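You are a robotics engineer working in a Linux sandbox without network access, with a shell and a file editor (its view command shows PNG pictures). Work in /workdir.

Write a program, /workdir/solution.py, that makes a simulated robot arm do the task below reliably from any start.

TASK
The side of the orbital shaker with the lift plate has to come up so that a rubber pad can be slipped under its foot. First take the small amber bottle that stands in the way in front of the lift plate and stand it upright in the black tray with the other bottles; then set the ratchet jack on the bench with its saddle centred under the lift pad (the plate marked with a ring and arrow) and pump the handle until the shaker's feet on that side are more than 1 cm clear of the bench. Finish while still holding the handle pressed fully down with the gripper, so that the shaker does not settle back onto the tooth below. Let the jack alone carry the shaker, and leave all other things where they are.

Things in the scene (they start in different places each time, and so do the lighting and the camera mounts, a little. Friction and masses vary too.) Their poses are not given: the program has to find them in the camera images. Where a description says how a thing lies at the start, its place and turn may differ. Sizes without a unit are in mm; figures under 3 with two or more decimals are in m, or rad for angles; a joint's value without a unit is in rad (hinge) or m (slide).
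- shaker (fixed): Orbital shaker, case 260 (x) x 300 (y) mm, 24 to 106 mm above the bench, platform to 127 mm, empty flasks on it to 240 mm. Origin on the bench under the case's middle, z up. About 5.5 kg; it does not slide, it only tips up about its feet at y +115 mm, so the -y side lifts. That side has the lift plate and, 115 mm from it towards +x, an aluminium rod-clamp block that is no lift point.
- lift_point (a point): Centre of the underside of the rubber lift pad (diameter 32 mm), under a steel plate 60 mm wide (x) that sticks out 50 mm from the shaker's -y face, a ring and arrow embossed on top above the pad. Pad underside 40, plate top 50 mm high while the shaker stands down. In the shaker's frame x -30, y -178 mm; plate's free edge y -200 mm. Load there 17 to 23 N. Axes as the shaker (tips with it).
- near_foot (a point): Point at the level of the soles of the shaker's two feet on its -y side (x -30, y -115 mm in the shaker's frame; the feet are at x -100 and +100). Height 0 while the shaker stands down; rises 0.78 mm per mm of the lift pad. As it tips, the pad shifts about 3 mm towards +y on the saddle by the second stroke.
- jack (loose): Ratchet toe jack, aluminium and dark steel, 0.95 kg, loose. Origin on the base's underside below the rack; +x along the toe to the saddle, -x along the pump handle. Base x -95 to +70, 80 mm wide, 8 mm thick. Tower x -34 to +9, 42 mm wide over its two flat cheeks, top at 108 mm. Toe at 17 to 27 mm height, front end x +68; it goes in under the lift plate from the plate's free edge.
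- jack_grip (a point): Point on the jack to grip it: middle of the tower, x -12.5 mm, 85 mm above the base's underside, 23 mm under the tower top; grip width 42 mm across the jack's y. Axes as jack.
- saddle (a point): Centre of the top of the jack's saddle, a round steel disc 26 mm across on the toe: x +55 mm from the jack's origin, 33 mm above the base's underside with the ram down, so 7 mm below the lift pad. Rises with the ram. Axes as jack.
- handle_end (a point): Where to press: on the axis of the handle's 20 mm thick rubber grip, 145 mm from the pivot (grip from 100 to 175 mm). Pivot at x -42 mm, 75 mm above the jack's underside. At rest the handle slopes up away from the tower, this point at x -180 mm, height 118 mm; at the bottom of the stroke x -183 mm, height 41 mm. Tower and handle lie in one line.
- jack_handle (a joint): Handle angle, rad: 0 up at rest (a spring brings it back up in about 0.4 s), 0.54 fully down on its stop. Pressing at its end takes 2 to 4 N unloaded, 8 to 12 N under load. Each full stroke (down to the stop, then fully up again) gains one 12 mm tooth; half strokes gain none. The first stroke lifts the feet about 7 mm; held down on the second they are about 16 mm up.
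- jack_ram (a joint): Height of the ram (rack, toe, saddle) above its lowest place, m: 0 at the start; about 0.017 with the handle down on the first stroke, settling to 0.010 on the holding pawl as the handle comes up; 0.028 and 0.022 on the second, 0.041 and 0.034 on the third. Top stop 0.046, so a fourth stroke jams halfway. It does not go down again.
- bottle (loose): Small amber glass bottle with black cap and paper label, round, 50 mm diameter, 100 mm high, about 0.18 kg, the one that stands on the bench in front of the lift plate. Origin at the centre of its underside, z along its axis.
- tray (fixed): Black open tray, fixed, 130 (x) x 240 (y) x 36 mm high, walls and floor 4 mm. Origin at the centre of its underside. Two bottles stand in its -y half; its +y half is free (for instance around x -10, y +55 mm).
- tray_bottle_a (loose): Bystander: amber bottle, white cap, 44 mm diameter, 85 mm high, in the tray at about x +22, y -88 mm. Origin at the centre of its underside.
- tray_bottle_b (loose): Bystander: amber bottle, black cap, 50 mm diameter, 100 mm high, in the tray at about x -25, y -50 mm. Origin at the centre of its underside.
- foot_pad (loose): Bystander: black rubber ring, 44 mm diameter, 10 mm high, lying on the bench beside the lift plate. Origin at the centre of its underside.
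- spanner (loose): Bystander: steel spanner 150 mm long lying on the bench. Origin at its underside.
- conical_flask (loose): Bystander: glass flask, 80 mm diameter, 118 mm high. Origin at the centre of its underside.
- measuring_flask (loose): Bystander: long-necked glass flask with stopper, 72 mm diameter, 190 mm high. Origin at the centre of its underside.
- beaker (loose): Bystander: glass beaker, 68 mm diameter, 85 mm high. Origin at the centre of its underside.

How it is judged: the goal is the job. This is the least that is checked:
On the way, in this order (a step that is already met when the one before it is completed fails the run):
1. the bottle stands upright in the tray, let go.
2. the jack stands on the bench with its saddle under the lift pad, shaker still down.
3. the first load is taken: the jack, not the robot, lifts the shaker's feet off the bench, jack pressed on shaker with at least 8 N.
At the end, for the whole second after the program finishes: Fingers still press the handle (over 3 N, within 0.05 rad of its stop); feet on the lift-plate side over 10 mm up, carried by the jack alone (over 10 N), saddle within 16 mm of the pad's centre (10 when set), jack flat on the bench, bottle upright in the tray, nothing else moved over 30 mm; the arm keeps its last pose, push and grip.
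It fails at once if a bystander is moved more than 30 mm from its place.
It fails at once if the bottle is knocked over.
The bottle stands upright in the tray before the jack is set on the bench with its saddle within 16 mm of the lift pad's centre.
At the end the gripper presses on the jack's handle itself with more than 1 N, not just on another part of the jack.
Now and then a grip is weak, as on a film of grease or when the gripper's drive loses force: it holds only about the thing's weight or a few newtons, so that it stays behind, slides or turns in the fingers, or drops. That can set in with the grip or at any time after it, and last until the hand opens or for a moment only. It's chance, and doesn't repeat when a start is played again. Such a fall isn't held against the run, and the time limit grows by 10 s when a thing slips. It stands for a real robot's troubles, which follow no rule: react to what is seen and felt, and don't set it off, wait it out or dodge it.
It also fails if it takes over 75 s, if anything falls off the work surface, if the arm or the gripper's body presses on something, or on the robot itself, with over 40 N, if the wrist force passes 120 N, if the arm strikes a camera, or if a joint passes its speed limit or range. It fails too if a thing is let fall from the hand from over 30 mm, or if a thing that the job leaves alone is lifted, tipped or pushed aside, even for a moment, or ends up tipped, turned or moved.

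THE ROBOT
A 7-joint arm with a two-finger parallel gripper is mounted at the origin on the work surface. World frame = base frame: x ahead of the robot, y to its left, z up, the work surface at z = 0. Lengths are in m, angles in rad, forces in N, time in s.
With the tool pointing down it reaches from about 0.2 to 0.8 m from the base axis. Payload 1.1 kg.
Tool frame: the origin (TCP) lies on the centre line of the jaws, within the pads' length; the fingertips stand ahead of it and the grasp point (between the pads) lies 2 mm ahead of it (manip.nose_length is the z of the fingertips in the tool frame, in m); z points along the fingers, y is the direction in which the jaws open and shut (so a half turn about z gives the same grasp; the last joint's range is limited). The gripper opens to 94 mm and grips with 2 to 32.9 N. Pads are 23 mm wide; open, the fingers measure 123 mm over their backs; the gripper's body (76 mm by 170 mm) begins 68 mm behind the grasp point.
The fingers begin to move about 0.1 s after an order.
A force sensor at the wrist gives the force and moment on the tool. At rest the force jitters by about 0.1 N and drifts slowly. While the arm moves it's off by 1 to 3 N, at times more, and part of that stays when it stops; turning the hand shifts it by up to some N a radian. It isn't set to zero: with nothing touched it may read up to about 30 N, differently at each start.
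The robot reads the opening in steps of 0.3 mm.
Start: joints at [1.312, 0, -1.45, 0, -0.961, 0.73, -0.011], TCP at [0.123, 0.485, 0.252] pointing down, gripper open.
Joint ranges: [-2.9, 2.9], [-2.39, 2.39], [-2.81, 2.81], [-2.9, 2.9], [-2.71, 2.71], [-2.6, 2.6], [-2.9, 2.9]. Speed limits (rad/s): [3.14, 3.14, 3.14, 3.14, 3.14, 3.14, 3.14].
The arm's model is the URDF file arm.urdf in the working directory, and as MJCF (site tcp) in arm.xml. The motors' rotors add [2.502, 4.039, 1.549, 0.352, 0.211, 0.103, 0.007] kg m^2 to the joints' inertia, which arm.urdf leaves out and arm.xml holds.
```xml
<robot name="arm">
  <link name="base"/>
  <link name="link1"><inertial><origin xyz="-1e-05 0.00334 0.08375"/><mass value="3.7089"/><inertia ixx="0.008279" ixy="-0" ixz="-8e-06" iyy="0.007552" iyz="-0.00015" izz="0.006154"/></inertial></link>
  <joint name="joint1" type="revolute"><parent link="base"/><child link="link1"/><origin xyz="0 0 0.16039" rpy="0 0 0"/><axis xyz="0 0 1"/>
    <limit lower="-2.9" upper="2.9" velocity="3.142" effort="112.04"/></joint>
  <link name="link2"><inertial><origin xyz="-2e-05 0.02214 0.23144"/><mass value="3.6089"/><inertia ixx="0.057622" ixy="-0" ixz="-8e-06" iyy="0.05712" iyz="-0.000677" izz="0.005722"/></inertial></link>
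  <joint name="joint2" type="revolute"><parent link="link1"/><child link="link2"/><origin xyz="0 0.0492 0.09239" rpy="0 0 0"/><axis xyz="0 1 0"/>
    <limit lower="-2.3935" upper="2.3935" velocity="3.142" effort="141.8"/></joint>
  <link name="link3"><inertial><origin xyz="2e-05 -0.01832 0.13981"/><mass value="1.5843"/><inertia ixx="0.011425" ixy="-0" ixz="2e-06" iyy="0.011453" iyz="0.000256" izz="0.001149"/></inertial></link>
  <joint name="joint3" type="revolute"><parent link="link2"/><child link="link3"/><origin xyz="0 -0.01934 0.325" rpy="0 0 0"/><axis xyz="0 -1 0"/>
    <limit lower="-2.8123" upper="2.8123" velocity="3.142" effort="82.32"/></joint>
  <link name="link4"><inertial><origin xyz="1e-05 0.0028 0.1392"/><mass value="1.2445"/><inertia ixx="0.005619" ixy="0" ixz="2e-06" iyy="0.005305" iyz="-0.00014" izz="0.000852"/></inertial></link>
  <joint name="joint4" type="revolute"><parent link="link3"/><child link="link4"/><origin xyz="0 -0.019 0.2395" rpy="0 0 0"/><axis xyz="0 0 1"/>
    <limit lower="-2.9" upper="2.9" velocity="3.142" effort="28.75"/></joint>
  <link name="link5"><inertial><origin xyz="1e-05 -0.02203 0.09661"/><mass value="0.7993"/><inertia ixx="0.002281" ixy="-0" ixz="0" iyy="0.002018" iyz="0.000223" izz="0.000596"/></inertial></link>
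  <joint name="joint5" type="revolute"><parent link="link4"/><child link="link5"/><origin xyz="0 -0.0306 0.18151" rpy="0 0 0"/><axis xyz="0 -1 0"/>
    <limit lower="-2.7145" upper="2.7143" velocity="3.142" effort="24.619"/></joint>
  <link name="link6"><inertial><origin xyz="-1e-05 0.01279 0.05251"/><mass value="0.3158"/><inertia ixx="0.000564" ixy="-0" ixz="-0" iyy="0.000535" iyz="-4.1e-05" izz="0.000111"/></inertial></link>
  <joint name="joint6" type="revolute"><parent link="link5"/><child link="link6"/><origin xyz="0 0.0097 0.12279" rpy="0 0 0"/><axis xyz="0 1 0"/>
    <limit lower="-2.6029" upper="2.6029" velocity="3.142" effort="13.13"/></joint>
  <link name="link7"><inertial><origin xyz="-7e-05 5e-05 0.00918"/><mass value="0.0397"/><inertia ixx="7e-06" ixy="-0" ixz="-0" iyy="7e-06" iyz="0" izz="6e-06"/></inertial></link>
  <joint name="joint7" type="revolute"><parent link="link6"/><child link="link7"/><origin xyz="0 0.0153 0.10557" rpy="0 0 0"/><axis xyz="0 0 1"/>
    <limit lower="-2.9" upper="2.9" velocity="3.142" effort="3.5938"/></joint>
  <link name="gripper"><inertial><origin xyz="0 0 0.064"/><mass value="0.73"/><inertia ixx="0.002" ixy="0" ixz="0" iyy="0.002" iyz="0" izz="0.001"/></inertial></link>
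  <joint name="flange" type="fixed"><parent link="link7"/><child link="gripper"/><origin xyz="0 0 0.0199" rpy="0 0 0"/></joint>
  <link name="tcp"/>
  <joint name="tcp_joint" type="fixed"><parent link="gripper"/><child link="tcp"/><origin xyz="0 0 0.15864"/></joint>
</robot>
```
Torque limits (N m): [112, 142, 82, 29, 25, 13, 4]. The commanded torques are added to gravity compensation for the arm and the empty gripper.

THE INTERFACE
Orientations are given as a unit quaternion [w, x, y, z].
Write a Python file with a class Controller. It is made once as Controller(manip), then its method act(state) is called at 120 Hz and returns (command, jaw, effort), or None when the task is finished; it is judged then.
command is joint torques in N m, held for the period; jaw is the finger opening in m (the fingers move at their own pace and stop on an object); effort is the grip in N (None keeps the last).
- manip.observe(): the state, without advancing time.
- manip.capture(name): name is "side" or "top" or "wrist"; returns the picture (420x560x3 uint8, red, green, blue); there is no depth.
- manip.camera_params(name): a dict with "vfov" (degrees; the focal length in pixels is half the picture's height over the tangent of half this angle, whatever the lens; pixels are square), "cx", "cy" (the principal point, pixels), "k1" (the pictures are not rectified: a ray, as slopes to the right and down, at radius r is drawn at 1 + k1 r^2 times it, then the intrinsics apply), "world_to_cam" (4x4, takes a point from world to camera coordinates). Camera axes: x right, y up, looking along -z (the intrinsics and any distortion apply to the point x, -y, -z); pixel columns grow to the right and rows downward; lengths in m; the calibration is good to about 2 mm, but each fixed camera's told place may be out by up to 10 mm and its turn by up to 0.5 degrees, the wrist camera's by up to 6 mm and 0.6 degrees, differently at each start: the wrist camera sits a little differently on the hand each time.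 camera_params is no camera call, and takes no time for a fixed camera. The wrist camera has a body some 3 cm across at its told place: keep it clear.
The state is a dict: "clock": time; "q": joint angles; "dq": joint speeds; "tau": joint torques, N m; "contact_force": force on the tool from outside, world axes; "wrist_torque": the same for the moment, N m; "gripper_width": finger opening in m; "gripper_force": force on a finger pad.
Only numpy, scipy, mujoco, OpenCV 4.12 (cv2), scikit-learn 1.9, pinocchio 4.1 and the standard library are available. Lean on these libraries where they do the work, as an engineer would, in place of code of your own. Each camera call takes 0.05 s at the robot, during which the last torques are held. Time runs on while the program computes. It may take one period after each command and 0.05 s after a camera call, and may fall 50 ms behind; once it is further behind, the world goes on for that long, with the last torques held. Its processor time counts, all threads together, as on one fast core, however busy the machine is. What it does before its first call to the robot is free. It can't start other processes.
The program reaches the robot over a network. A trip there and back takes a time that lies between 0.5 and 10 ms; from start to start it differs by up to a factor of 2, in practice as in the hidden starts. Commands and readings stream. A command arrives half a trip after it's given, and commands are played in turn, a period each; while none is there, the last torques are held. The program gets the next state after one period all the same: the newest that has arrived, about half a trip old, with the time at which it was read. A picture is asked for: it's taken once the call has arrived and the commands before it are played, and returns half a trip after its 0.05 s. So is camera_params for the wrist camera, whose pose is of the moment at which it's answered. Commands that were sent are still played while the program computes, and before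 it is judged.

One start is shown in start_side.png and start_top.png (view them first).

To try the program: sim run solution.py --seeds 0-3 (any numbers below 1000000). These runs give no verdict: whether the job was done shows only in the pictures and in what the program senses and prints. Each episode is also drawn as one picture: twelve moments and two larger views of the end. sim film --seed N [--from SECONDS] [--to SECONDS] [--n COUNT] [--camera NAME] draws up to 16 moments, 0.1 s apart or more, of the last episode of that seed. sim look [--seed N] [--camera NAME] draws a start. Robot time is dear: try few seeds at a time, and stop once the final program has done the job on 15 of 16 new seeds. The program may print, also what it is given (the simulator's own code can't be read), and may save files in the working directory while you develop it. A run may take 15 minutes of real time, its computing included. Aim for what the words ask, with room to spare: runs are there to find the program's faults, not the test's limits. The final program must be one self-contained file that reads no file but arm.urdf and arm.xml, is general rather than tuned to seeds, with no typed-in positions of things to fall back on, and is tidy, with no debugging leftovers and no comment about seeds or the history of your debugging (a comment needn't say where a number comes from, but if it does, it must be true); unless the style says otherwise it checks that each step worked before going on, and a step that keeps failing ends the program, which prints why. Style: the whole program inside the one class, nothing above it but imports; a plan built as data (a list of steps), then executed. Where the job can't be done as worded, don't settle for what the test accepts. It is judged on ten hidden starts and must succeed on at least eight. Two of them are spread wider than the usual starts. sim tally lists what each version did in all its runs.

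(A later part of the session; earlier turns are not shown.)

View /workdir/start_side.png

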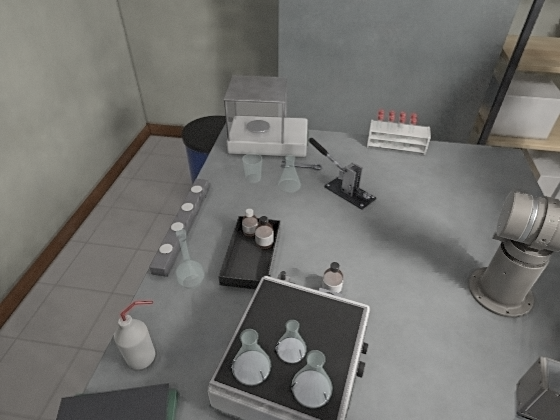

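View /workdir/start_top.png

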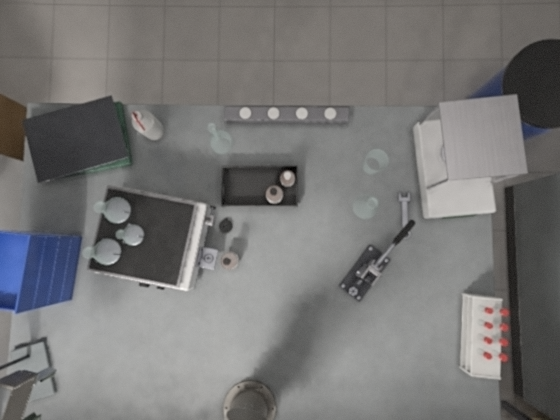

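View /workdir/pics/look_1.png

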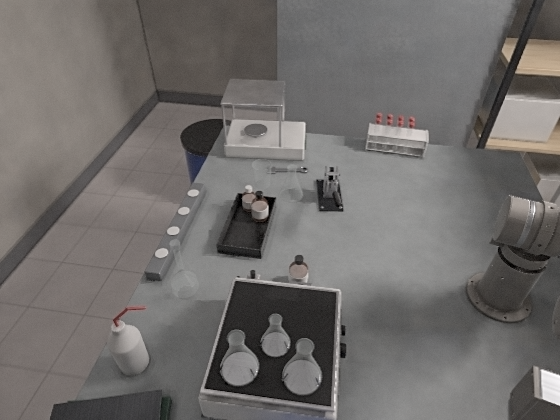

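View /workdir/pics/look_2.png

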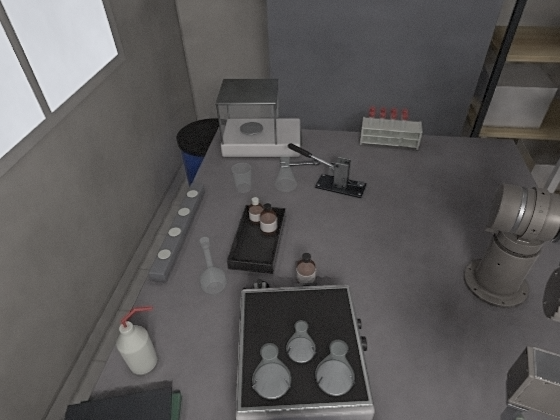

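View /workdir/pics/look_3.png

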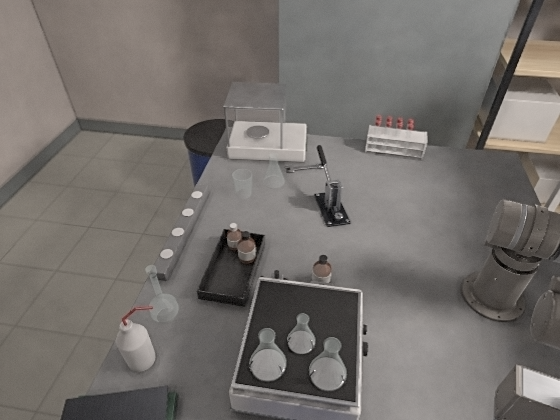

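```bash
cd /workdir; mkdir -p dev; for s in $(seq 0 15); do p=$(sim look --seed $s --camera top | awk '{print $2}'); cp $p dev/top_$s.png; done; p=$(sim look --seed 0 --camera wrist | awk '{print $2}'); cp $p dev/wrist0.png
python3 -c "
import cv2,numpy as np
ims=[cv2.imread(f'dev/top_{s}.png') for s in range(16)]
print(ims[0].shape)
ims=[i[80:380,40:500] for i in ims]
cv2.imwrite('dev/m.png',np.vstack([np.hstack(ims[i*4:i*4+4]) for i in range(4)]))"
```

View /workdir/dev/m.png

View /workdir/dev/wrist0.png

```text
(420, 560, 3)
```

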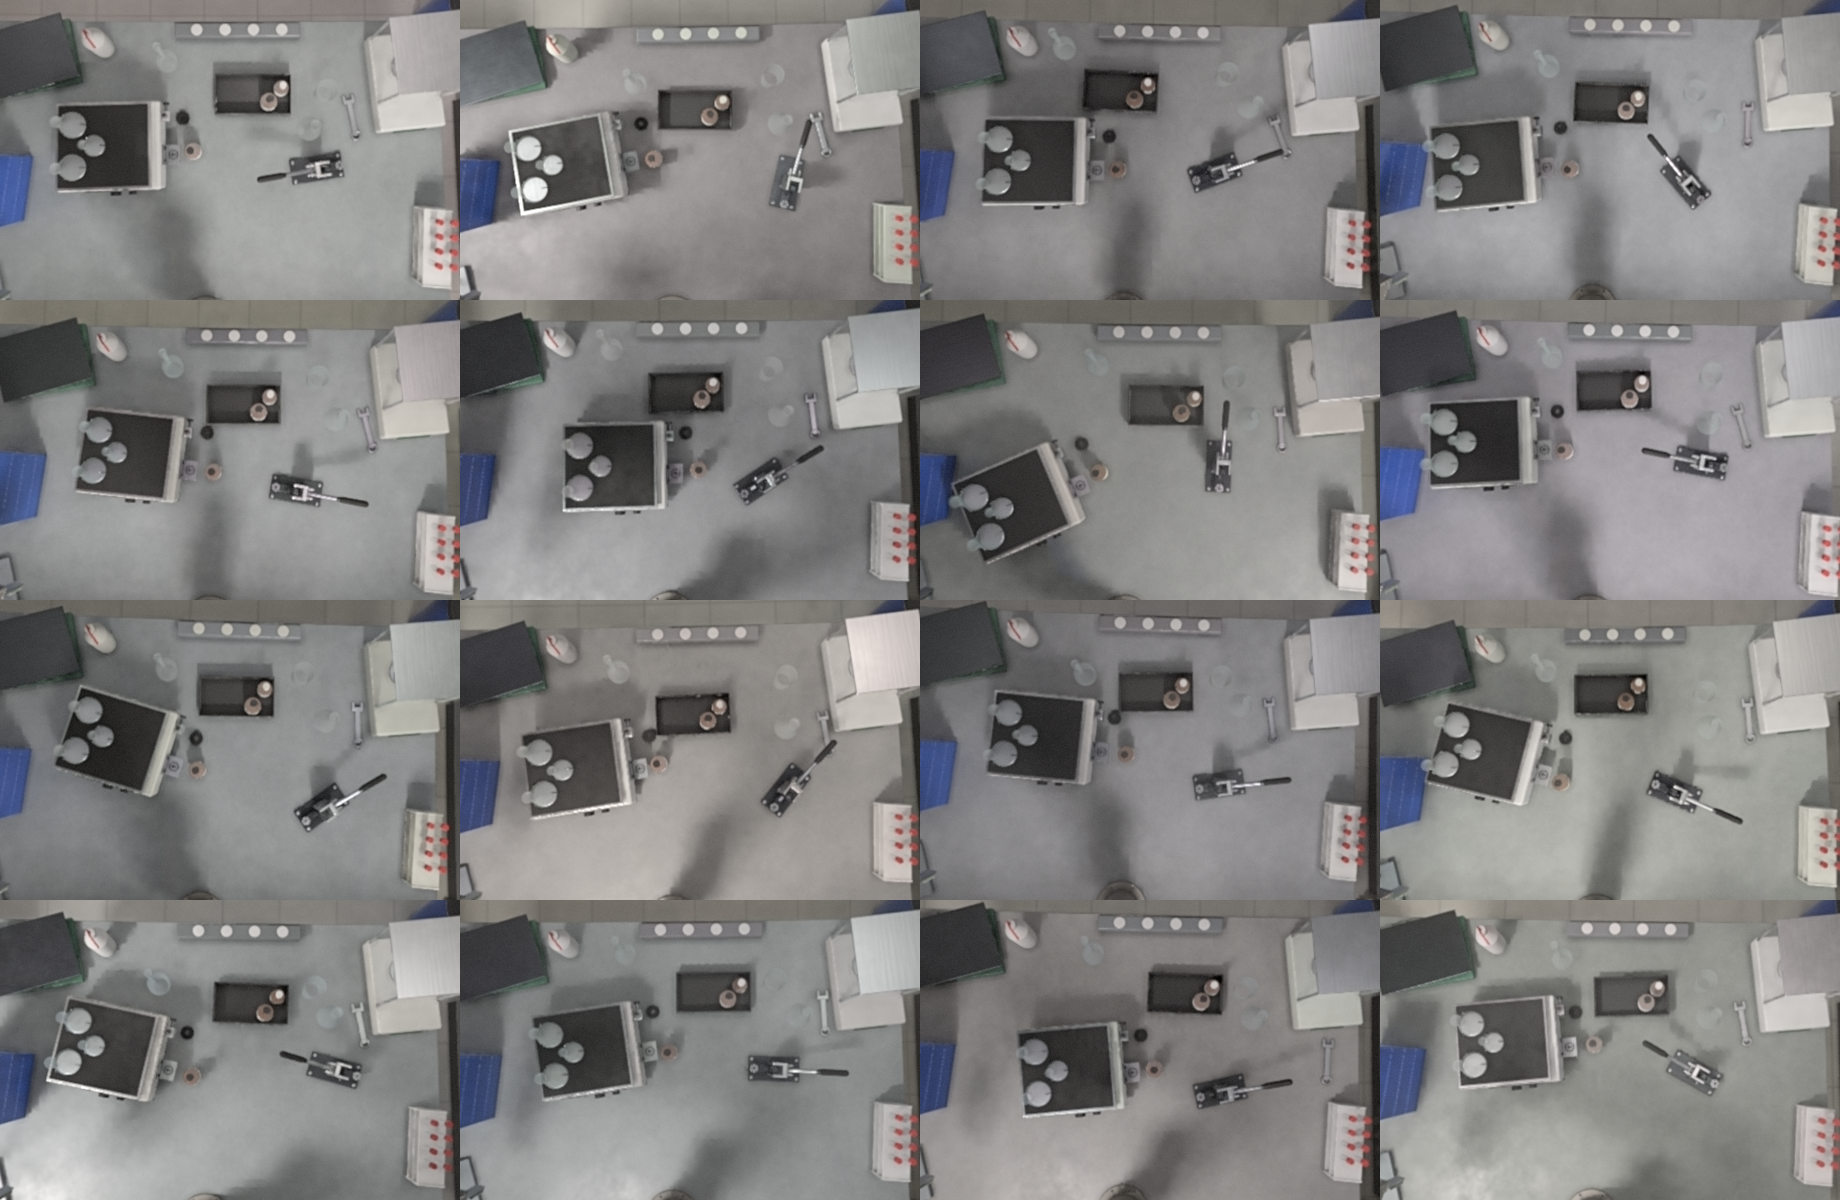

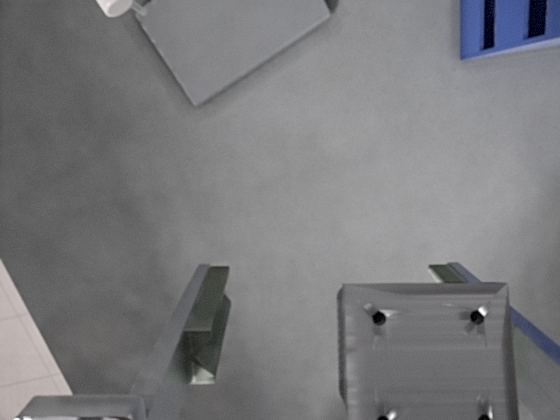

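```bash
cd /workdir; cat > dev/p0.py <<'E'
import numpy as np, pickle
class Controller:
    def __init__(s,m):
        s.m=m; np.set_printoptions(precision=4,suppress=True)
        print([a for a in dir(m) if not a.startswith('_')], m.nose_length)
        st=m.observe(); print(st)
        d={'st':st}
        for c in ('top','side','wrist'):
            d[c]=m.camera_params(c); print(c,d[c])
        pickle.dump(d,open('dev/p0.pkl','wb'))
    def act(s,st): return None
E
sim run dev/p0.py --seeds 0; python3 -c "
import cv2
i=cv2.imread('dev/top_4.png')[130:330,90:450]
cv2.imwrite('dev/m.png',cv2.resize(i,None,fx=4,fy=4,interpolation=cv2.INTER_CUBIC))"
```

View /workdir/dev/m.png

```text
seed 0: ran (1.3 s)
  peaks (forces smoothed over 0.04 s; joint_speed as a share of its limit): {'wrist_N': 0.13, 'joint_speed': 0.0}
  printed:
    ['Unreachable', 'camera_params', 'capture', 'nose_length', 'observe'] 0.014
    {'clock': 0.0, 'q': array([ 1.3125,  0.001 , -1.4515,  0.0001, -0.9613,  0.7296, -0.0105]), 'dq': array([-0.0013, -0.0005, -0.0011, -0.    ,  0.0006,  0.002 ,  0.0002]), 'tau': array([ -0.023 , -15.742 ,  15.7881,  -0.4426,   1.3557,  -0.0058,
             0.0223]), 'contact_force': array([ 2.2847,  4.1562, -6.9466]), 'wrist_torque': array([ 0.1739, -0.0215,  0.0427]), 'gripper_force': 0.0, 'gripper_width': 0.0939}
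    top {'vfov': 57.33051133745326, 'cx': 281.53822338298875, 'cy': 211.0867754108473, 'k1': 0.03807895064430874, 'world_to_cam': array([[-0.0102, -0.9999,  0.0018, -0.1048],
           [ 0.9973, -0.01  ,  0.073 , -0.5939],
           [-0.073 ,  0.0025,  0.9973, -1.1933],
           [ 0.    ,  0.    ,  0.    ,  1.    ]])}
    side {'vfov': 55.148655812055665, 'cx': 283.7780597897989, 'cy': 216.41929153563987, 'k1': 0.008636962164920442, 'world_to_cam': array([[-0.987 , -0.1596,  0.0179,  0.5589],
           [ 0.1207, -0.664 ,  0.7379, -0.2079],
           [-0.1059,  0.7305,  0.6747, -1.0614],
           [ 0.    ,  0.    ,  0.    ,  1.    ]])}
    wrist {'vfov': 61.78840541462057, 'cx': 278.9768555125966, 'cy': 210.59839026811045, 'k1': -0.0051280857809996045, 'world_to_cam': array([[ 0.9693, -0.246 , -0.0008,  0.0218],
           [ 0.2349,  0.9262, -0.2948, -0.438 ],
           [ 0.0732,  0.2856,  0.9556, -0.5424],
           [ 0.    ,  0.    ,  0.    ,  1.    ]])}
1 run
```

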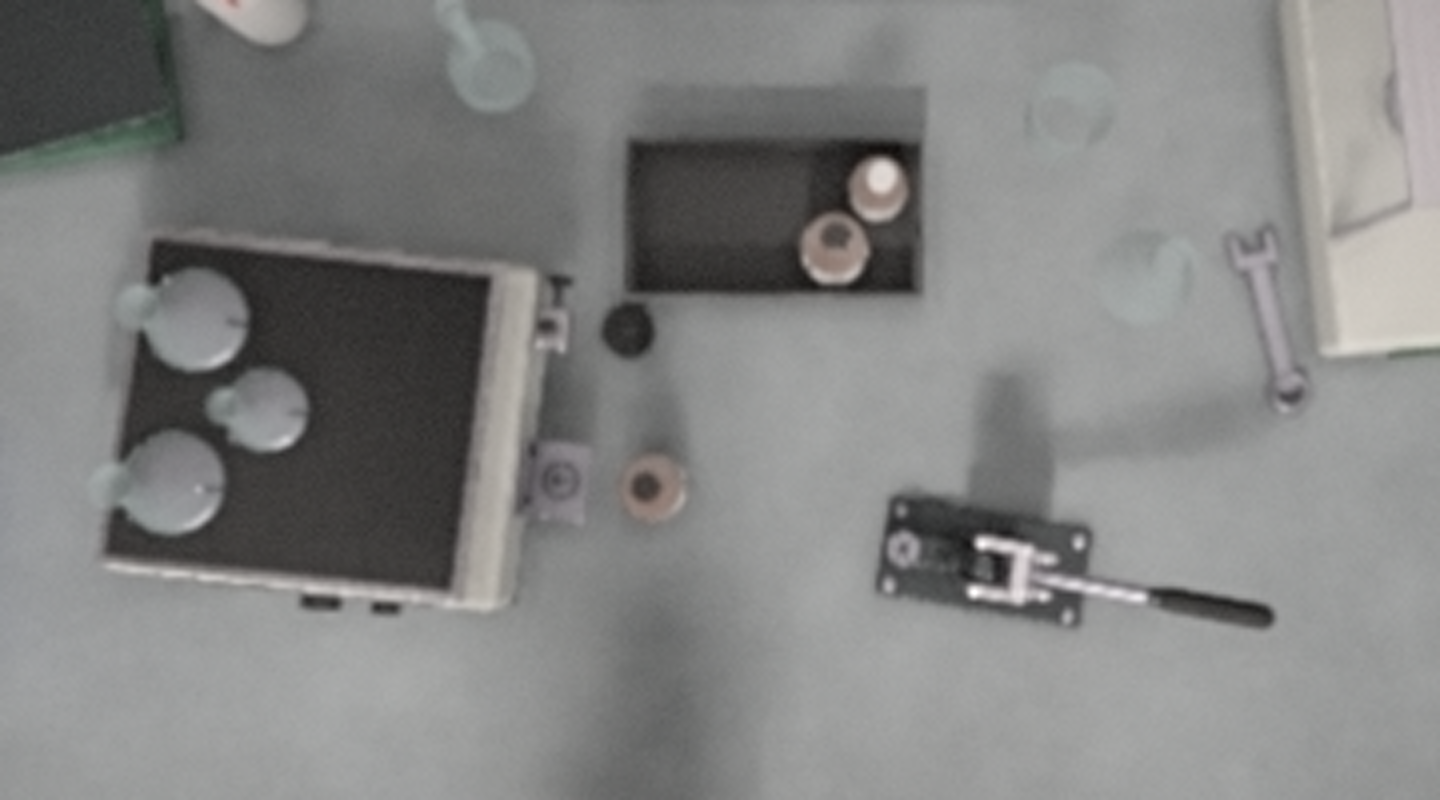

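```bash
cd /workdir; cat > dev/g.py <<'E'
import pickle,numpy as np,mujoco,cv2
np.set_printoptions(precision=4,suppress=True)
d=pickle.load(open('dev/p0.pkl','rb'))
m=mujoco.MjModel.from_xml_path('arm.xml');D=mujoco.MjData(m)
D.qpos[:]=d['st']['q'];mujoco.mj_forward(m,D)
T=np.eye(4);T[:3,:3]=D.site_xmat[0].reshape(3,3);T[:3,3]=D.site_xpos[0]
print(T)
print(np.linalg.inv(T)@np.linalg.inv(d['wrist']['world_to_cam']))
for c in('top','side'):print(np.linalg.inv(d[c]['world_to_cam'])[:3,3])
c=d['top'];f=210/np.tan(np.radians(c['vfov']/2));C=np.linalg.inv(c['world_to_cam'])
def bp(u,v,z):
    r=np.array([(u-c['cx'])/f,(v-c['cy'])/f]);r=r/(1+c['k1']*r@r)
    w=C[:3,:3]@[r[0],-r[1],-1];return C[:3,3]+w*(z-C[2,3])/w[2]
for n,u,v,z in [('plate',173,153,.05),('bottle',193,151,.07),('tray',252,94,.03),('jack',320,168,.01),('pl1',57,104,.127),('pl2',148,102,.127),('pl3',150,189,.127),('pl4',57,189,.127),('beaker',326,90,.04),('con',312,128,.04),('meas',167,62,.04),('rack',415,210,.05),('balance',375,130,.05)]:
    print(n,bp(u+40,v+80,z))
E
python3 dev/g.py
```

```text
[[-0.2453 -0.9694 -0.0005  0.1225]
 [-0.9694  0.2453 -0.0016  0.4844]
 [ 0.0017  0.0001 -1.      0.2517]
 [ 0.      0.      0.      1.    ]]
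[[ 0.0007 -0.9561 -0.2932 -0.0786]
 [-1.     -0.0005 -0.0008  0.021 ]
 [ 0.0006  0.2932 -0.9561 -0.1376]
 [ 0.      0.      0.      1.    ]]
[ 0.5042 -0.1077  1.2337]
[0.4644 0.7264 0.8595]
plate [0.5254 0.1005 0.05  ]
bottle [0.5304 0.0367 0.07  ]
tray [ 0.7095 -0.1451  0.03  ]
jack [ 0.474  -0.3581  0.01  ]
pl1 [0.6686 0.4193 0.127 ]
pl2 [0.6723 0.1595 0.127 ]
pl3 [0.4224 0.1518 0.127 ]
pl4 [0.4262 0.413  0.127 ]
beaker [ 0.718  -0.3768  0.04  ]
con [ 0.5989 -0.3303  0.04  ]
meas [0.8119 0.1217 0.04  ]
rack [ 0.3467 -0.6319  0.05  ]
balance [ 0.59   -0.5215  0.05  ]
```

```bash
cd /workdir; time (for s in $(seq 16 63); do p=$(sim look --seed $s --camera top | awk '{print $2}'); mv $p dev/top_$s.png; done)
cat > dev/r.py <<'E'
import pickle,numpy as np,cv2
d=pickle.load(open('dev/p0.pkl','rb'));c=d['top']
def proj(c,P):
    W=c['world_to_cam'];p=P@W[:3,:3].T+W[:3,3];r=np.stack([p[...,0],-p[...,1]],-1)/-p[...,2:]
    r=r*(1+c['k1']*(r*r).sum(-1,keepdims=True));return r*210/np.tan(np.radians(c['vfov']/2))+[c['cx'],c['cy']]
def rect(im,c,z,x0,x1,y0,y1,s):
    X,Y=np.meshgrid(np.arange(x1,x0,-s),np.arange(y1,y0,-s),indexing='ij')
    uv=proj(c,np.stack([X,Y,X*0+z],-1)).astype('f4');return cv2.remap(im,uv[...,0],uv[...,1],cv2.INTER_CUBIC)
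if __name__=='__main__':
    im=cv2.imread('dev/top_0.png')
    cv2.imwrite('dev/m.png',np.hstack([rect(im,c,z,.35,.75,0,.5,.0005) for z in(.127,.05)]))
    ims=[cv2.imread(f'dev/top_{s}.png')[80:380,40:500] for s in range(16,46)]
    cv2.imwrite('dev/m2.png',cv2.resize(np.vstack([np.hstack(ims[i*5:i*5+5]) for i in range(6)]),None,fx=.8,fy=.8,interpolation=cv2.INTER_AREA))
E
python3 dev/r.py
```

View /workdir/dev/m.png

View /workdir/dev/m2.png

```text

real	3m21.421s
user	0m2.102s
sys	0m0.711s
```

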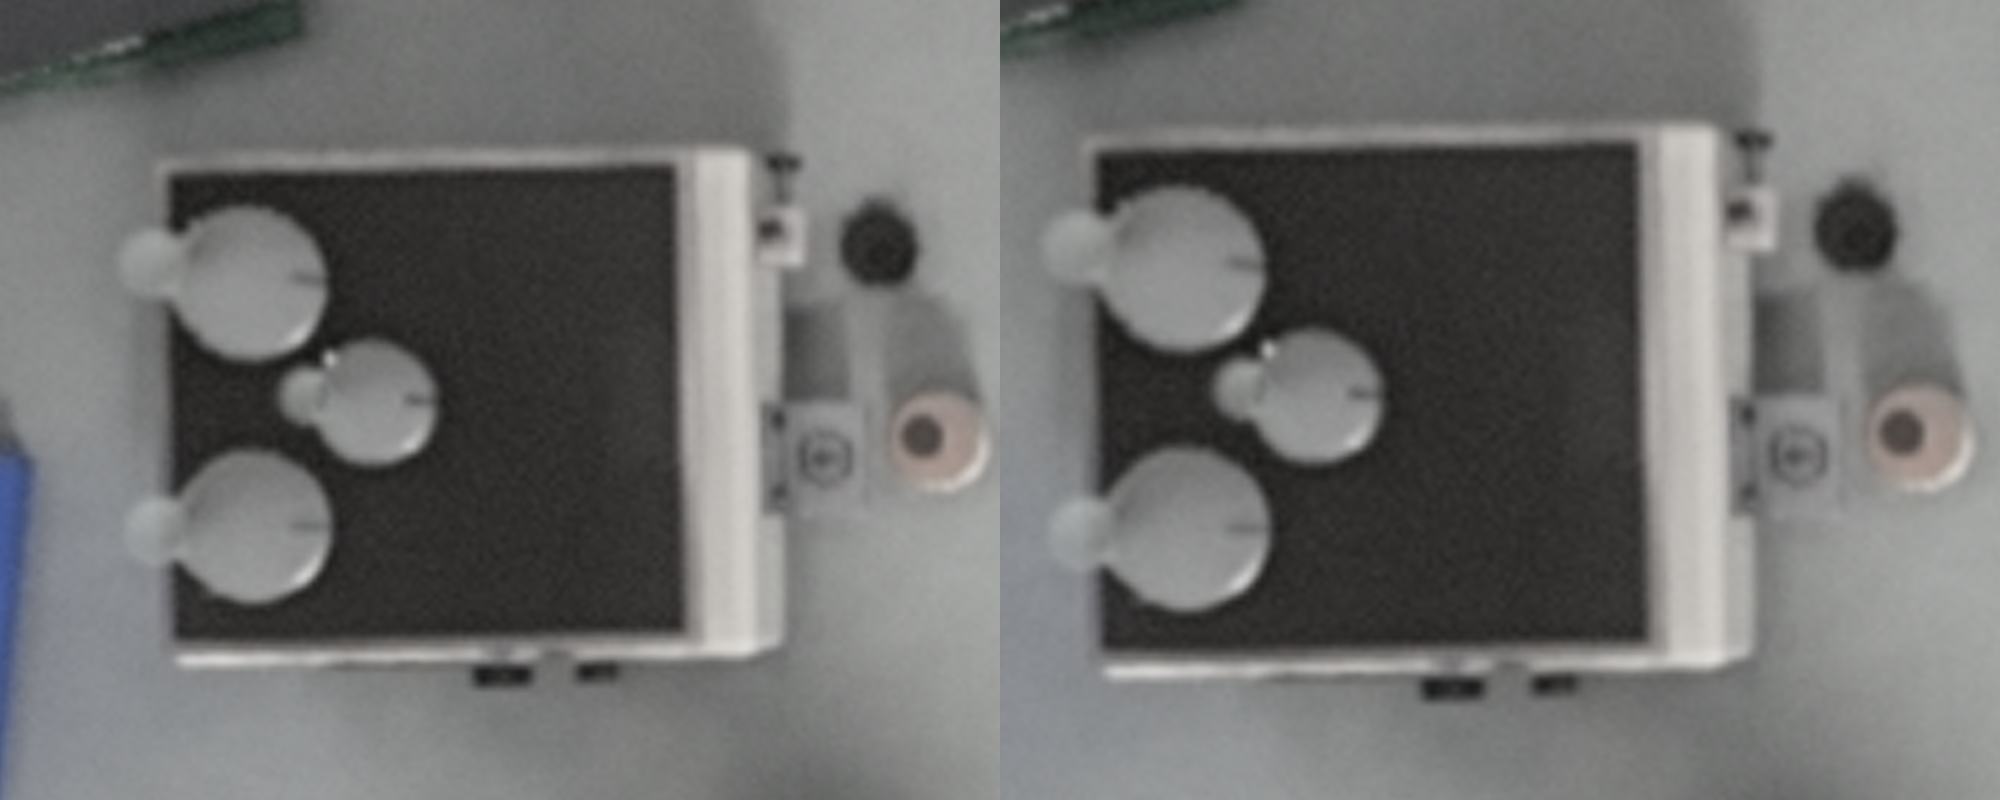

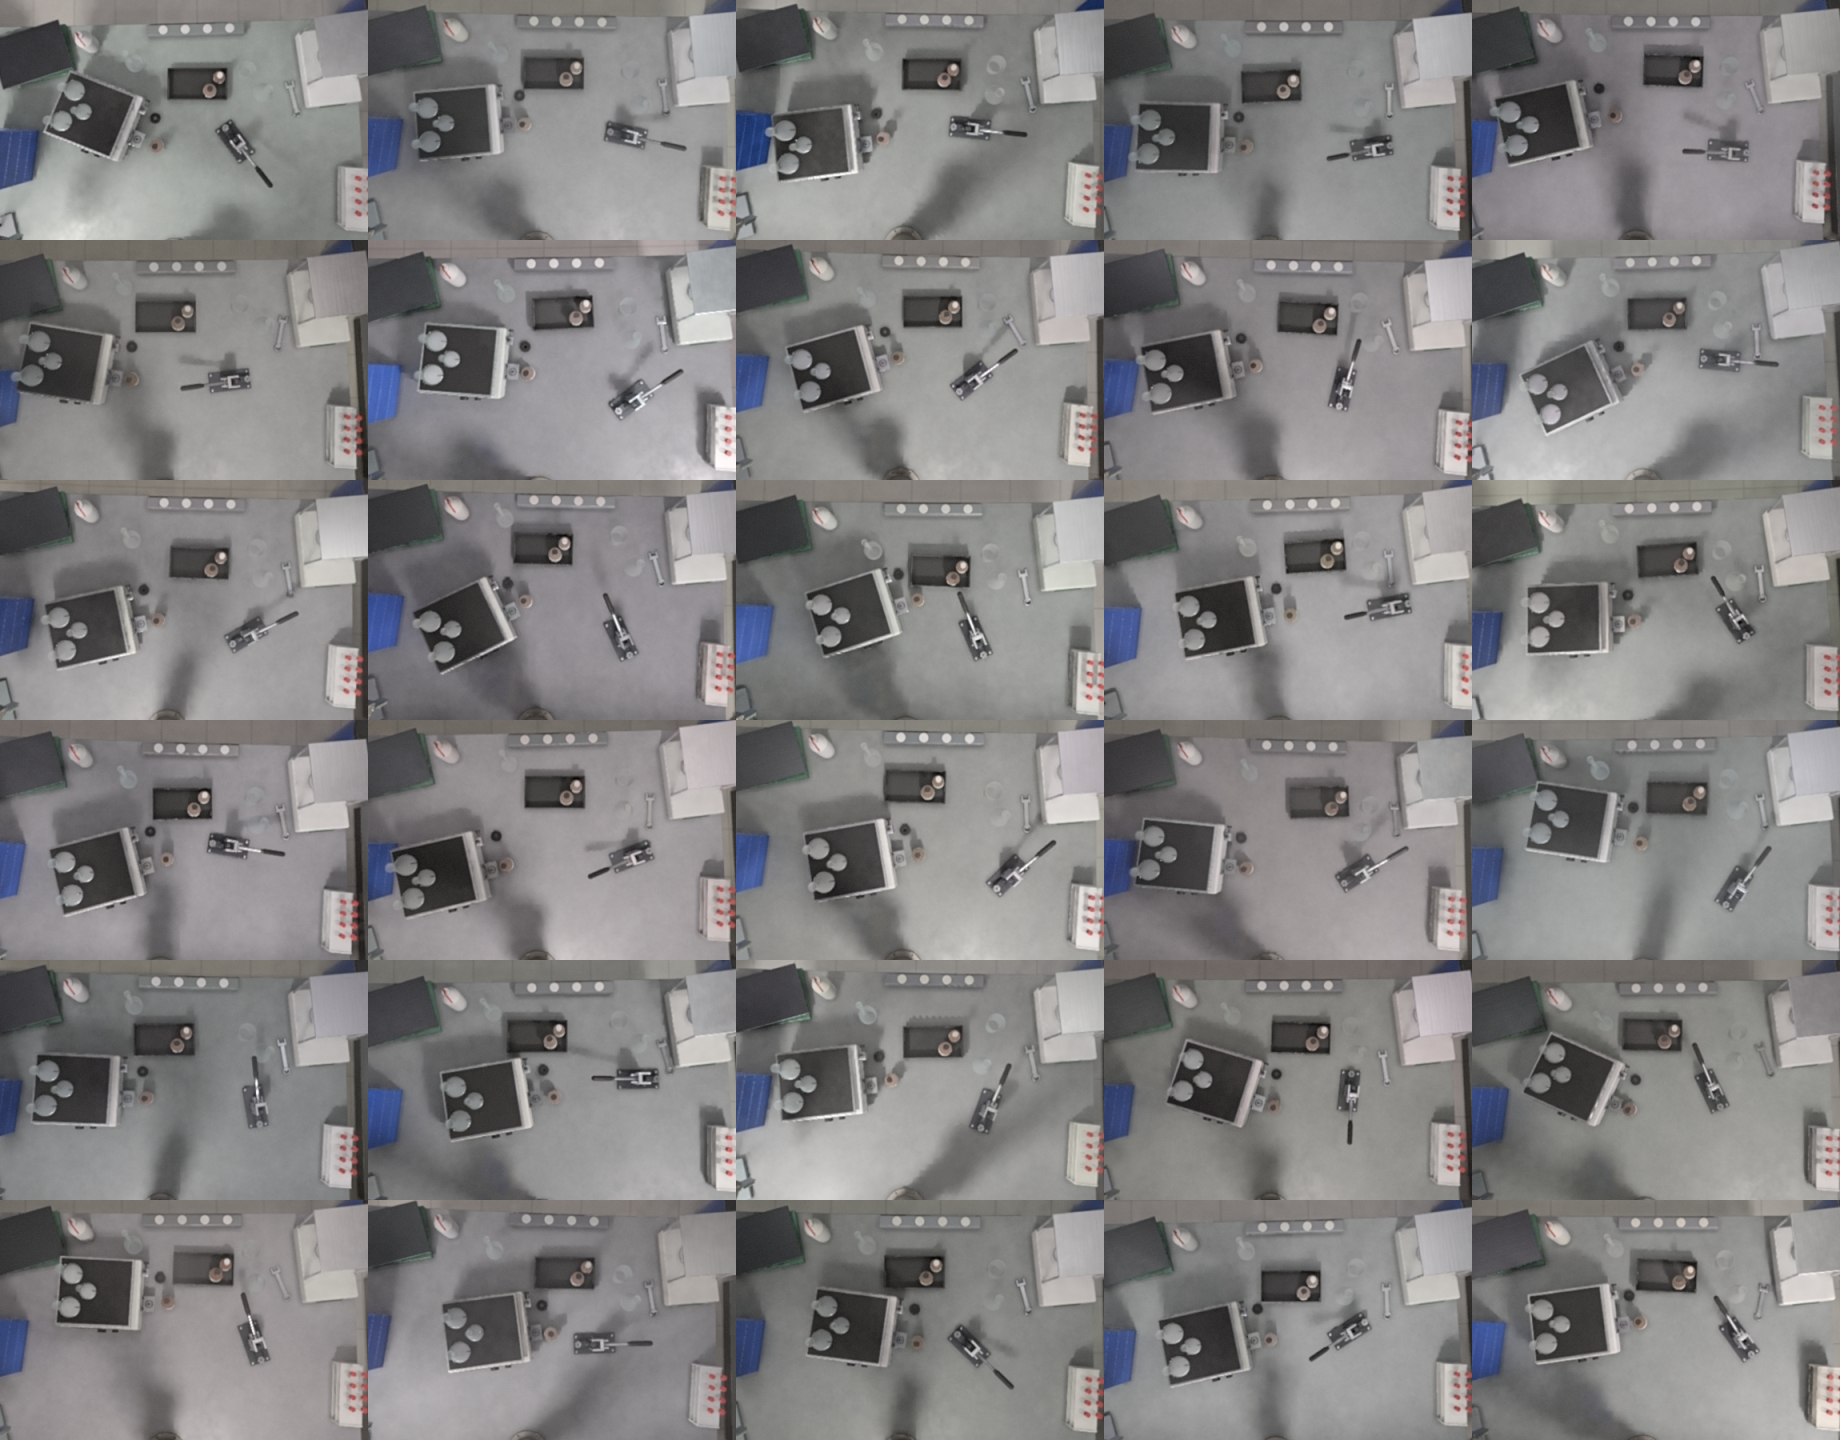

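```bash
cd /workdir; cat > dev/coarse.py <<'E'
import pickle,numpy as np,cv2,time,sys
sys.path.insert(0,'dev')
from r import proj,c
cv2.setNumThreads(1)
def line(a,b,z,step=.012):
    a,b=np.array(a),np.array(b);L=np.linalg.norm(b-a);n=max(2,round(L/step));t=(b-a)/L
    p=a+np.outer((np.arange(n)+.5)/n,b-a)
    return np.c_[p,np.full(n,z),np.tile([t[1],-t[0]],(n,1))]
def box(x0,x1,y0,y1,z,step=.012):
    k=[(x0,y0),(x1,y0),(x1,y1),(x0,y1)]
    return np.vstack([line(k[i],k[(i+1)%4],z,step) for i in range(4)])
def circ(x,y,z,r,n,s=1):
    a=np.arange(n)*2*np.pi/n;d=np.c_[np.cos(a),np.sin(a)]
    return np.c_[[x,y]+r*d,np.full(n,z),s*d]
M={'jack':np.vstack([box(-.095,.07,-.04,.04,.008),box(-.21,-.138,-.01,.01,.118,.01)]),
 'tray':box(-.065,.065,-.12,.12,.036,.015),
 'shaker':np.vstack([box(-.116,.116,-.12,.135,.127,.02),circ(-.06,.095,.127,.038,10,-1),circ(.06,.095,.127,.038,10,-1),circ(0,.035,.127,.031,10,-1)])}
def search(im,c,model,lo,hi,angles,s):
    L=np.log(cv2.cvtColor(im,cv2.COLOR_BGR2GRAY).astype('f4')+8)
    pad=int(np.linalg.norm(model[:,:2],axis=1).max()/s)+2
    nx,ny=((np.array(hi)-lo)/s).astype(int)
    X,Y=np.meshgrid(lo[0]+s*np.arange(-pad,nx+pad),lo[1]+s*np.arange(-pad,ny+pad),indexing='ij')
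    G={}
    for z in np.unique(model[:,2]):
        uv=proj(c,np.stack([X,Y,X*0+z],-1)).astype('f4');R=cv2.GaussianBlur(cv2.remap(L,uv,None,cv2.INTER_LINEAR,borderMode=cv2.BORDER_REPLICATE),(0,0),.8)
        gx,gy=np.gradient(R);n=np.hypot(gx,gy)+.05;G[z]=(gx/n,gy/n)
    best=[]
    for a in angles:
        Rm=np.array([[np.cos(a),-np.sin(a)],[np.sin(a),np.cos(a)]])
        ij=np.rint(model[:,:2]@Rm.T/s).astype(int)+pad;N=model[:,3:]@Rm.T
        S=np.zeros((nx,ny),'f4')
        for (i,j),z,(a1,a2) in zip(ij.tolist(),model[:,2],N.tolist()):
            S+=a1*G[z][0][i:i+nx,j:j+ny]+a2*G[z][1][i:i+nx,j:j+ny]
        i,j=np.unravel_index(S.argmax(),S.shape);best.append((S[i,j]/len(model),lo[0]+i*s,lo[1]+j*s,a))
    best.sort(reverse=True)
    sec=[b for b in best if abs((b[3]-best[0][3]+np.pi)%(2*np.pi)-np.pi)>.5][0]
    return best[0],sec[0]
if __name__=='__main__':
  np.set_printoptions(precision=3,suppress=True)
  for sd in range(64):
    im=cv2.imread(f'dev/top_{sd}.png');t=time.time();o=[]
    for k,m in M.items():
        b,s2=search(im,c,m,(.2,-.6),(.85,.55),np.arange(0,np.pi*(1 if k=='tray' else 2),np.radians(5)),.005)
        o.append(f'{k} {b[0]:.2f}/{s2:.2f} {b[1]:.3f} {b[2]:.3f} {np.degrees(b[3]):4.0f}')
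    print(sd,' | '.join(o),round(time.time()-t,2))
E
python3 dev/coarse.py
```

```text
0 jack 0.68/0.46 0.480 -0.360  280 | tray 0.80/0.74 0.710 -0.145    0 | shaker 0.77/0.45 0.550 0.280    0 0.49
1 jack 0.54/0.43 0.415 -0.375  165 | tray 0.75/0.67 0.660 -0.090    0 | shaker 0.68/0.43 0.500 0.280   10 0.48
2 jack 0.71/0.49 0.455 -0.265  110 | tray 0.77/0.76 0.720 0.020  175 | shaker 0.78/0.46 0.505 0.260    0 0.53
3 jack 0.72/0.49 0.420 -0.320  220 | tray 0.75/0.75 0.685 -0.080    0 | shaker 0.74/0.45 0.495 0.295    5 0.54
4 jack 0.73/0.50 0.410 -0.265   80 | tray 0.75/0.70 0.680 -0.115    0 | shaker 0.74/0.41 0.525 0.215  355 0.46
5 jack 0.65/0.45 0.430 -0.285  120 | tray 0.79/0.66 0.715 -0.060    0 | shaker 0.79/0.47 0.490 0.145    0 0.48
6 jack 0.60/0.41 0.465 -0.285  175 | tray 0.74/0.67 0.675 -0.125    0 | shaker 0.72/0.37 0.385 0.310   25 0.46
7 jack 0.72/0.51 0.490 -0.375  260 | tray 0.80/0.70 0.720 -0.085    0 | shaker 0.75/0.43 0.560 0.300    0 0.49
8 jack 0.67/0.47 0.350 -0.345  120 | tray 0.75/0.73 0.700 -0.095    0 | shaker 0.77/0.43 0.565 0.255  345 0.46
9 jack 0.67/0.46 0.395 -0.365  140 | tray 0.76/0.63 0.650 -0.085    0 | shaker 0.72/0.40 0.485 0.255   10 0.48
10 jack 0.65/0.44 0.425 -0.275   95 | tray 0.74/0.67 0.720 -0.095    0 | shaker 0.76/0.43 0.575 0.245  355 0.45
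11 jack 0.69/0.51 0.410 -0.265   65 | tray 0.80/0.71 0.710 -0.080    0 | shaker 0.72/0.39 0.530 0.285  345 0.48
12 jack 0.67/0.44 0.465 -0.415  255 | tray 0.79/0.79 0.680 -0.140    0 | shaker 0.72/0.41 0.540 0.280  350 0.45
13 jack 0.64/0.44 0.475 -0.325   85 | tray 0.78/0.70 0.715 -0.150    0 | shaker 0.73/0.40 0.535 0.225   10 0.48
14 jack 0.66/0.43 0.400 -0.280  100 | tray 0.78/0.78 0.710 -0.185  175 | shaker 0.79/0.43 0.480 0.155    5 0.46
15 jack 0.54/0.46 0.455 -0.350  240 | tray 0.72/0.62 0.705 -0.140    0 | shaker 0.71/0.38 0.560 0.225    5 0.48
16 jack 0.71/0.52 0.460 -0.265   35 | tray 0.80/0.72 0.675 -0.125    0 | shaker 0.64/0.36 0.555 0.250  340 0.46
17 jack 0.68/0.50 0.480 -0.350   75 | tray 0.77/0.71 0.720 -0.080    0 | shaker 0.75/0.42 0.530 0.270    5 0.47
18 jack 0.63/0.43 0.505 -0.255   80 | tray 0.79/0.71 0.715 -0.120    0 | shaker 0.65/0.36 0.455 0.305    5 0.45
19 jack 0.62/0.42 0.425 -0.415  280 | tray 0.75/0.64 0.670 -0.010    0 | shaker 0.73/0.43 0.475 0.325    0 0.48
20 jack 0.55/0.41 0.405 -0.370  265 | tray 0.75/0.75 0.730 -0.140    0 | shaker 0.74/0.42 0.530 0.340   15 0.46
21 jack 0.64/0.47 0.450 -0.265  275 | tray 0.77/0.71 0.705 0.000    0 | shaker 0.74/0.43 0.525 0.355  350 0.48
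22 jack 0.55/0.41 0.370 -0.365  125 | tray 0.75/0.61 0.720 -0.120    0 | shaker 0.78/0.44 0.535 0.250  355 0.46
23 jack 0.57/0.41 0.445 -0.260  125 | tray 0.80/0.73 0.725 -0.125    0 | shaker 0.74/0.42 0.505 0.240   15 0.49
24 jack 0.58/0.42 0.405 -0.280  165 | tray 0.75/0.70 0.700 -0.155  175 | shaker 0.77/0.43 0.495 0.295   10 0.45
25 jack 0.61/0.42 0.535 -0.310   85 | tray 0.74/0.64 0.715 -0.080    0 | shaker 0.64/0.32 0.435 0.240   25 0.48
26 jack 0.60/0.42 0.395 -0.305  115 | tray 0.71/0.70 0.680 -0.135    0 | shaker 0.70/0.41 0.435 0.265   10 0.46
27 jack 0.59/0.40 0.370 -0.350  205 | tray 0.75/0.72 0.740 -0.035    0 | shaker 0.78/0.44 0.445 0.245   25 0.48
28 jack 0.57/0.45 0.375 -0.295  205 | tray 0.69/0.67 0.650 -0.150  175 | shaker 0.68/0.36 0.490 0.170   15 0.46
29 jack 0.71/0.46 0.505 -0.485  280 | tray 0.78/0.65 0.705 -0.180    5 | shaker 0.79/0.45 0.470 0.175   10 0.48
30 jack 0.56/0.48 0.440 -0.390  210 | tray 0.76/0.60 0.690 -0.120    5 | shaker 0.76/0.46 0.470 0.245    0 0.45
31 jack 0.71/0.49 0.515 -0.235   80 | tray 0.79/0.70 0.675 -0.070    0 | shaker 0.79/0.46 0.425 0.240   15 0.47
32 jack 0.61/0.42 0.470 -0.400  290 | tray 0.83/0.76 0.725 -0.085    0 | shaker 0.74/0.41 0.415 0.335   15 0.45
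33 jack 0.60/0.46 0.385 -0.400  130 | tray 0.78/0.76 0.745 -0.055    0 | shaker 0.78/0.45 0.460 0.185   10 0.47
34 jack 0.62/0.44 0.400 -0.330  120 | tray 0.68/0.63 0.680 -0.195    0 | shaker 0.71/0.36 0.480 0.315  355 0.46
35 jack 0.58/0.45 0.335 -0.370  145 | tray 0.74/0.72 0.700 -0.160    0 | shaker 0.76/0.43 0.605 0.235  350 0.47
36 jack 0.52/0.38 0.410 -0.355  185 | tray 0.77/0.68 0.695 0.005    0 | shaker 0.73/0.44 0.505 0.315    0 0.46
37 jack 0.71/0.49 0.540 -0.425  270 | tray 0.79/0.71 0.705 -0.015    0 | shaker 0.77/0.43 0.465 0.165   10 0.48
38 jack 0.53/0.41 0.395 -0.325  160 | tray 0.75/0.66 0.685 -0.125    0 | shaker 0.74/0.42 0.525 0.290    5 0.45
39 jack 0.64/0.45 0.515 -0.315  355 | tray 0.78/0.76 0.700 -0.125    0 | shaker 0.72/0.36 0.525 0.190  345 0.48
40 jack 0.68/0.47 0.480 -0.300  205 | tray 0.76/0.73 0.710 -0.060    0 | shaker 0.75/0.42 0.540 0.225  335 0.46
41 jack 0.58/0.46 0.430 -0.345  195 | tray 0.74/0.72 0.735 -0.150    0 | shaker 0.78/0.45 0.635 0.235  355 0.47
42 jack 0.63/0.41 0.440 -0.225   90 | tray 0.74/0.69 0.720 -0.125    0 | shaker 0.69/0.43 0.490 0.165    5 0.46
43 jack 0.71/0.49 0.440 -0.255   45 | tray 0.78/0.70 0.725 -0.055    0 | shaker 0.76/0.43 0.510 0.175  350 0.47
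44 jack 0.65/0.43 0.495 -0.330  300 | tray 0.80/0.73 0.670 -0.085    0 | shaker 0.76/0.44 0.450 0.230   10 0.46
45 jack 0.64/0.44 0.445 -0.405  215 | tray 0.76/0.74 0.710 -0.115  175 | shaker 0.74/0.42 0.525 0.230    5 0.48
46 jack 0.61/0.56 0.395 -0.335  175 | tray 0.76/0.71 0.680 -0.260    0 | shaker 0.73/0.44 0.500 0.145  355 0.48
47 jack 0.61/0.43 0.460 -0.445  310 | tray 0.74/0.67 0.700 -0.205    0 | shaker 0.79/0.47 0.425 0.210   15 0.48
48 jack 0.59/0.45 0.450 -0.320  185 | tray 0.78/0.76 0.715 -0.150  175 | shaker 0.77/0.46 0.535 0.290    0 0.45
49 jack 0.58/0.43 0.450 -0.270  110 | tray 0.75/0.73 0.700 -0.135    0 | shaker 0.70/0.39 0.375 0.295   25 0.48
50 jack 0.61/0.40 0.410 -0.260   75 | tray 0.76/0.67 0.610 -0.150    0 | shaker 0.75/0.46 0.480 0.275   10 0.46
51 jack 0.59/0.42 0.410 -0.270   95 | tray 0.67/0.65 0.680 -0.175    0 | shaker 0.71/0.40 0.515 0.165  350 0.48
52 jack 0.69/0.49 0.420 -0.355  150 | tray 0.75/0.74 0.675 -0.100    0 | shaker 0.77/0.45 0.555 0.350  350 0.46
53 jack 0.64/0.44 0.465 -0.415  230 | tray 0.77/0.64 0.720 -0.160    0 | shaker 0.79/0.48 0.505 0.280  355 0.48
54 jack 0.55/0.40 0.425 -0.285  185 | tray 0.74/0.64 0.685 -0.060    0 | shaker 0.74/0.42 0.450 0.310   25 0.47
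55 jack 0.68/0.44 0.445 -0.495  310 | tray 0.77/0.75 0.745 -0.030    0 | shaker 0.74/0.43 0.540 0.320    5 0.49
56 jack 0.64/0.46 0.405 -0.385  230 | tray 0.76/0.61 0.670 -0.105    0 | shaker 0.72/0.41 0.445 0.250   30 0.48
57 jack 0.66/0.44 0.435 -0.325  170 | tray 0.82/0.74 0.705 -0.180    0 | shaker 0.74/0.42 0.520 0.260    5 0.48
58 jack 0.56/0.39 0.370 -0.395  185 | tray 0.71/0.70 0.705 -0.040  175 | shaker 0.63/0.34 0.530 0.265  345 0.46
59 jack 0.67/0.43 0.490 -0.325  355 | tray 0.74/0.73 0.700 -0.095    0 | shaker 0.73/0.42 0.580 0.280  340 0.5
60 jack 0.58/0.45 0.405 -0.315  170 | tray 0.69/0.68 0.730 -0.025  175 | shaker 0.72/0.40 0.520 0.145  350 0.47
61 jack 0.58/0.40 0.370 -0.360  245 | tray 0.76/0.72 0.650 -0.170  175 | shaker 0.75/0.43 0.505 0.230    0 0.48
62 jack 0.63/0.42 0.440 -0.310  105 | tray 0.75/0.66 0.685 -0.150    0 | shaker 0.78/0.44 0.525 0.240    0 0.46
63 jack 0.54/0.41 0.395 -0.325  250 | tray 0.77/0.69 0.705 -0.035    0 | shaker 0.73/0.41 0.500 0.335   15 0.48
```

```bash
cd /workdir; cat > dev/p1.py <<'E'
import pickle,numpy as np,cv2,mujoco,time
cv2.setNumThreads(1)
def proj(c,P):
    W=c['world_to_cam'];p=P@W[:3,:3].T+W[:3,3];r=np.stack([p[...,0],-p[...,1]],-1)/-p[...,2:]
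    r=r*(1+c['k1']*(r*r).sum(-1,keepdims=True));return r*210/np.tan(np.radians(c['vfov']/2))+[c['cx'],c['cy']]
E
sed -n '/^def line/,/return best\[0\],sec/p' dev/coarse.py >> dev/p1.py
cat >> dev/p1.py <<'E'
class Controller:
    def __init__(s,m):
        s.m=m;s.M=mujoco.MjModel.from_xml_path('arm.xml');s.M.opt.gravity[:]=0;s.D=mujoco.MjData(s.M)
        s.g=s.run();s.log=[];s.shots=[];s.qr=None;s.I=np.zeros(7);s.jaw=.094
    def fk(s,q):
        s.D.qpos[:]=q;mujoco.mj_kinematics(s.M,s.D);mujoco.mj_comPos(s.M,s.D)
        J=np.zeros((6,7));mujoco.mj_jacSite(s.M,s.D,J[:3],J[3:],0)
        return s.D.site_xpos[0].copy(),s.D.site_xmat[0].reshape(3,3).copy(),J
    def ik(s,x,q):
        c,n=np.cos(x[3]),np.sin(x[3]);Rd=np.array([[-c,-n,0],[-n,c,0],[0,0,-1]])
        for _ in range(2):
            p,R,J=s.fk(q);e=np.r_[x[:3]-p,cv2.Rodrigues(Rd@R.T)[0].ravel()]
            A=np.vstack([J,[0,0,0,0,1,0,0]]);A[6]=[0,0,-.6,0,1,0,0]
            q=q+np.linalg.solve(A,np.r_[e,s.c0-A[6]@q])
        return q
    def move(s,x,T):
        x0=s.x.copy();x=np.array(x);n=int(T*120)
        for k in range(1,n+1):
            u=k/n;s.x=x0+(x-x0)*u**3*(10-15*u+6*u*u);yield
    def wait(s,T):
        for k in range(int(T*120)):yield
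    def shot(s,tag,names=('wrist',)):
        yield from s.wait(.3)
        for n in names:
            im=s.m.capture(n);s.shots.append(dict(tag=tag,name=n,im=im,cam=s.m.camera_params(n),q=s.st['q'],x=s.x.copy()))
            yield
    def over(s,xy,yaw,z,back=.035):
        return [xy[0]-back*np.cos(yaw),xy[1]-back*np.sin(yaw),z,yaw]
    def run(s):
        yield from s.shot('start',('top','side'))
        sh=s.shots[0];P={k:search(sh['im'],sh['cam'],m,(.2,-.6),(.85,.55),np.arange(0,np.pi*(1 if k=='tray' else 2),np.radians(5)),.005)[0][1:] for k,m in M.items()}
        print(P);s.P=P;yield
        x,y,a=P['shaker'];a=(a+np.pi)%(2*np.pi)-np.pi;R=np.array([[np.cos(a),-np.sin(a)],[np.sin(a),np.cos(a)]]);pad=[x,y]+R@[-.03,-.19]
        yield from s.move(s.x+[0,0,.05,0],.6)
        yield from s.move(s.over(pad,a+np.pi/2,.30),1.6);yield from s.shot('plate_hi')
        yield from s.move(s.over(pad,a+np.pi/2,.19),.8);yield from s.shot('plate+')
        yield from s.move(s.over(pad,a-np.pi/2,.19),2.4);yield from s.shot('plate-')
        yield from s.move(s.over(P['tray'][:2],-np.pi/2,.24),1.2);yield from s.shot('tray')
        x,y,a=P['jack'];az=np.arctan2(y,x);a=az+(a-az+np.pi/2)%np.pi-np.pi/2
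        yield from s.move(s.over((x,y),a,.22),2.2);yield from s.shot('jack')
        yield from s.move(s.over((x,y),a-np.sign(a-az)*np.pi/2,.22),1.4);yield from s.shot('jack90')
        pickle.dump(dict(log=s.log,shots=s.shots,P=P),open(f'dev/probe_{int(abs(P["jack"][1])*1000)}.pkl','wb'))
    def act(s,st):
        s.st=st
        if s.qr is None:
            s.qr=st['q'].copy();p,R,_=s.fk(s.qr);s.x=np.r_[p,np.arctan2(-R[1,0],-R[0,0])];s.c0=s.qr[4]-.6*s.qr[2];s.qr=s.ik(s.x,s.qr);s.vr=np.zeros(7)
        try:next(s.g)
        except StopIteration:return None
        q=s.ik(s.x,s.qr);v=(q-s.qr)*120;a=(v-s.vr)*120;s.qr,s.vr=q,v
        e=q-st['q'];w=np.array([17,17,17,20,20,22,40.])
        s.I+=e/120*4
        s.D.qpos[:]=st['q'];s.D.qvel[:]=v;mujoco.mj_fwdPosition(s.M,s.D);mujoco.mj_fwdVelocity(s.M,s.D)
        acc=a+17**2*(e+s.I)+30*(v-st['dq']);tau=np.zeros(7);mujoco.mj_mulM(s.M,s.D,tau,acc);tau+=s.D.qfrc_bias
        s.log.append(np.r_[st['clock'],st['q'],st['dq'],q,v,tau,st['tau'],st['contact_force'],st['wrist_torque']])
        return tau,s.jaw,20
E
sim run dev/p1.py --seeds 0-1; ls dev/*.pkl
```

```text
seed 0: ran (14.43 s, 0.34 s of it while the program computed)
  peaks (forces smoothed over 0.04 s; joint_speed as a share of its limit): {'wrist_N': 1.28, 'joint_speed': 0.85}
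  printed:
    {'jack': (np.float64(0.48000000000000004), np.float64(-0.36), np.float64(4.886921905584122)), 'tray': (np.float64(0.71), np.float64(-0.14499999999999996), np.float64(0.0)), 'shaker': (np.float64(0.55), np.float64(0.28), np.float64(0.0))}
seed 1: ran (14.4 s, 0.32 s of it while the program computed)
  peaks (forces smoothed over 0.04 s; joint_speed as a share of its limit): {'wrist_N': 1.22, 'joint_speed': 0.86}
  printed:
    {'jack': (np.float64(0.4), np.float64(-0.355), np.float64(2.8797932657906435)), 'tray': (np.float64(0.655), np.float64(-0.06999999999999995), np.float64(0.0)), 'shaker': (np.float64(0.495), np.float64(0.31000000000000005), np.float64(0.17453292519943295))}
seed 0 drawn, picture: /workdir/pics/film_3_0.png
seed 1 drawn, picture: /workdir/pics/film_3_1.png
2 run
dev/p0.pkl
dev/probe_355.pkl
dev/probe_360.pkl
```

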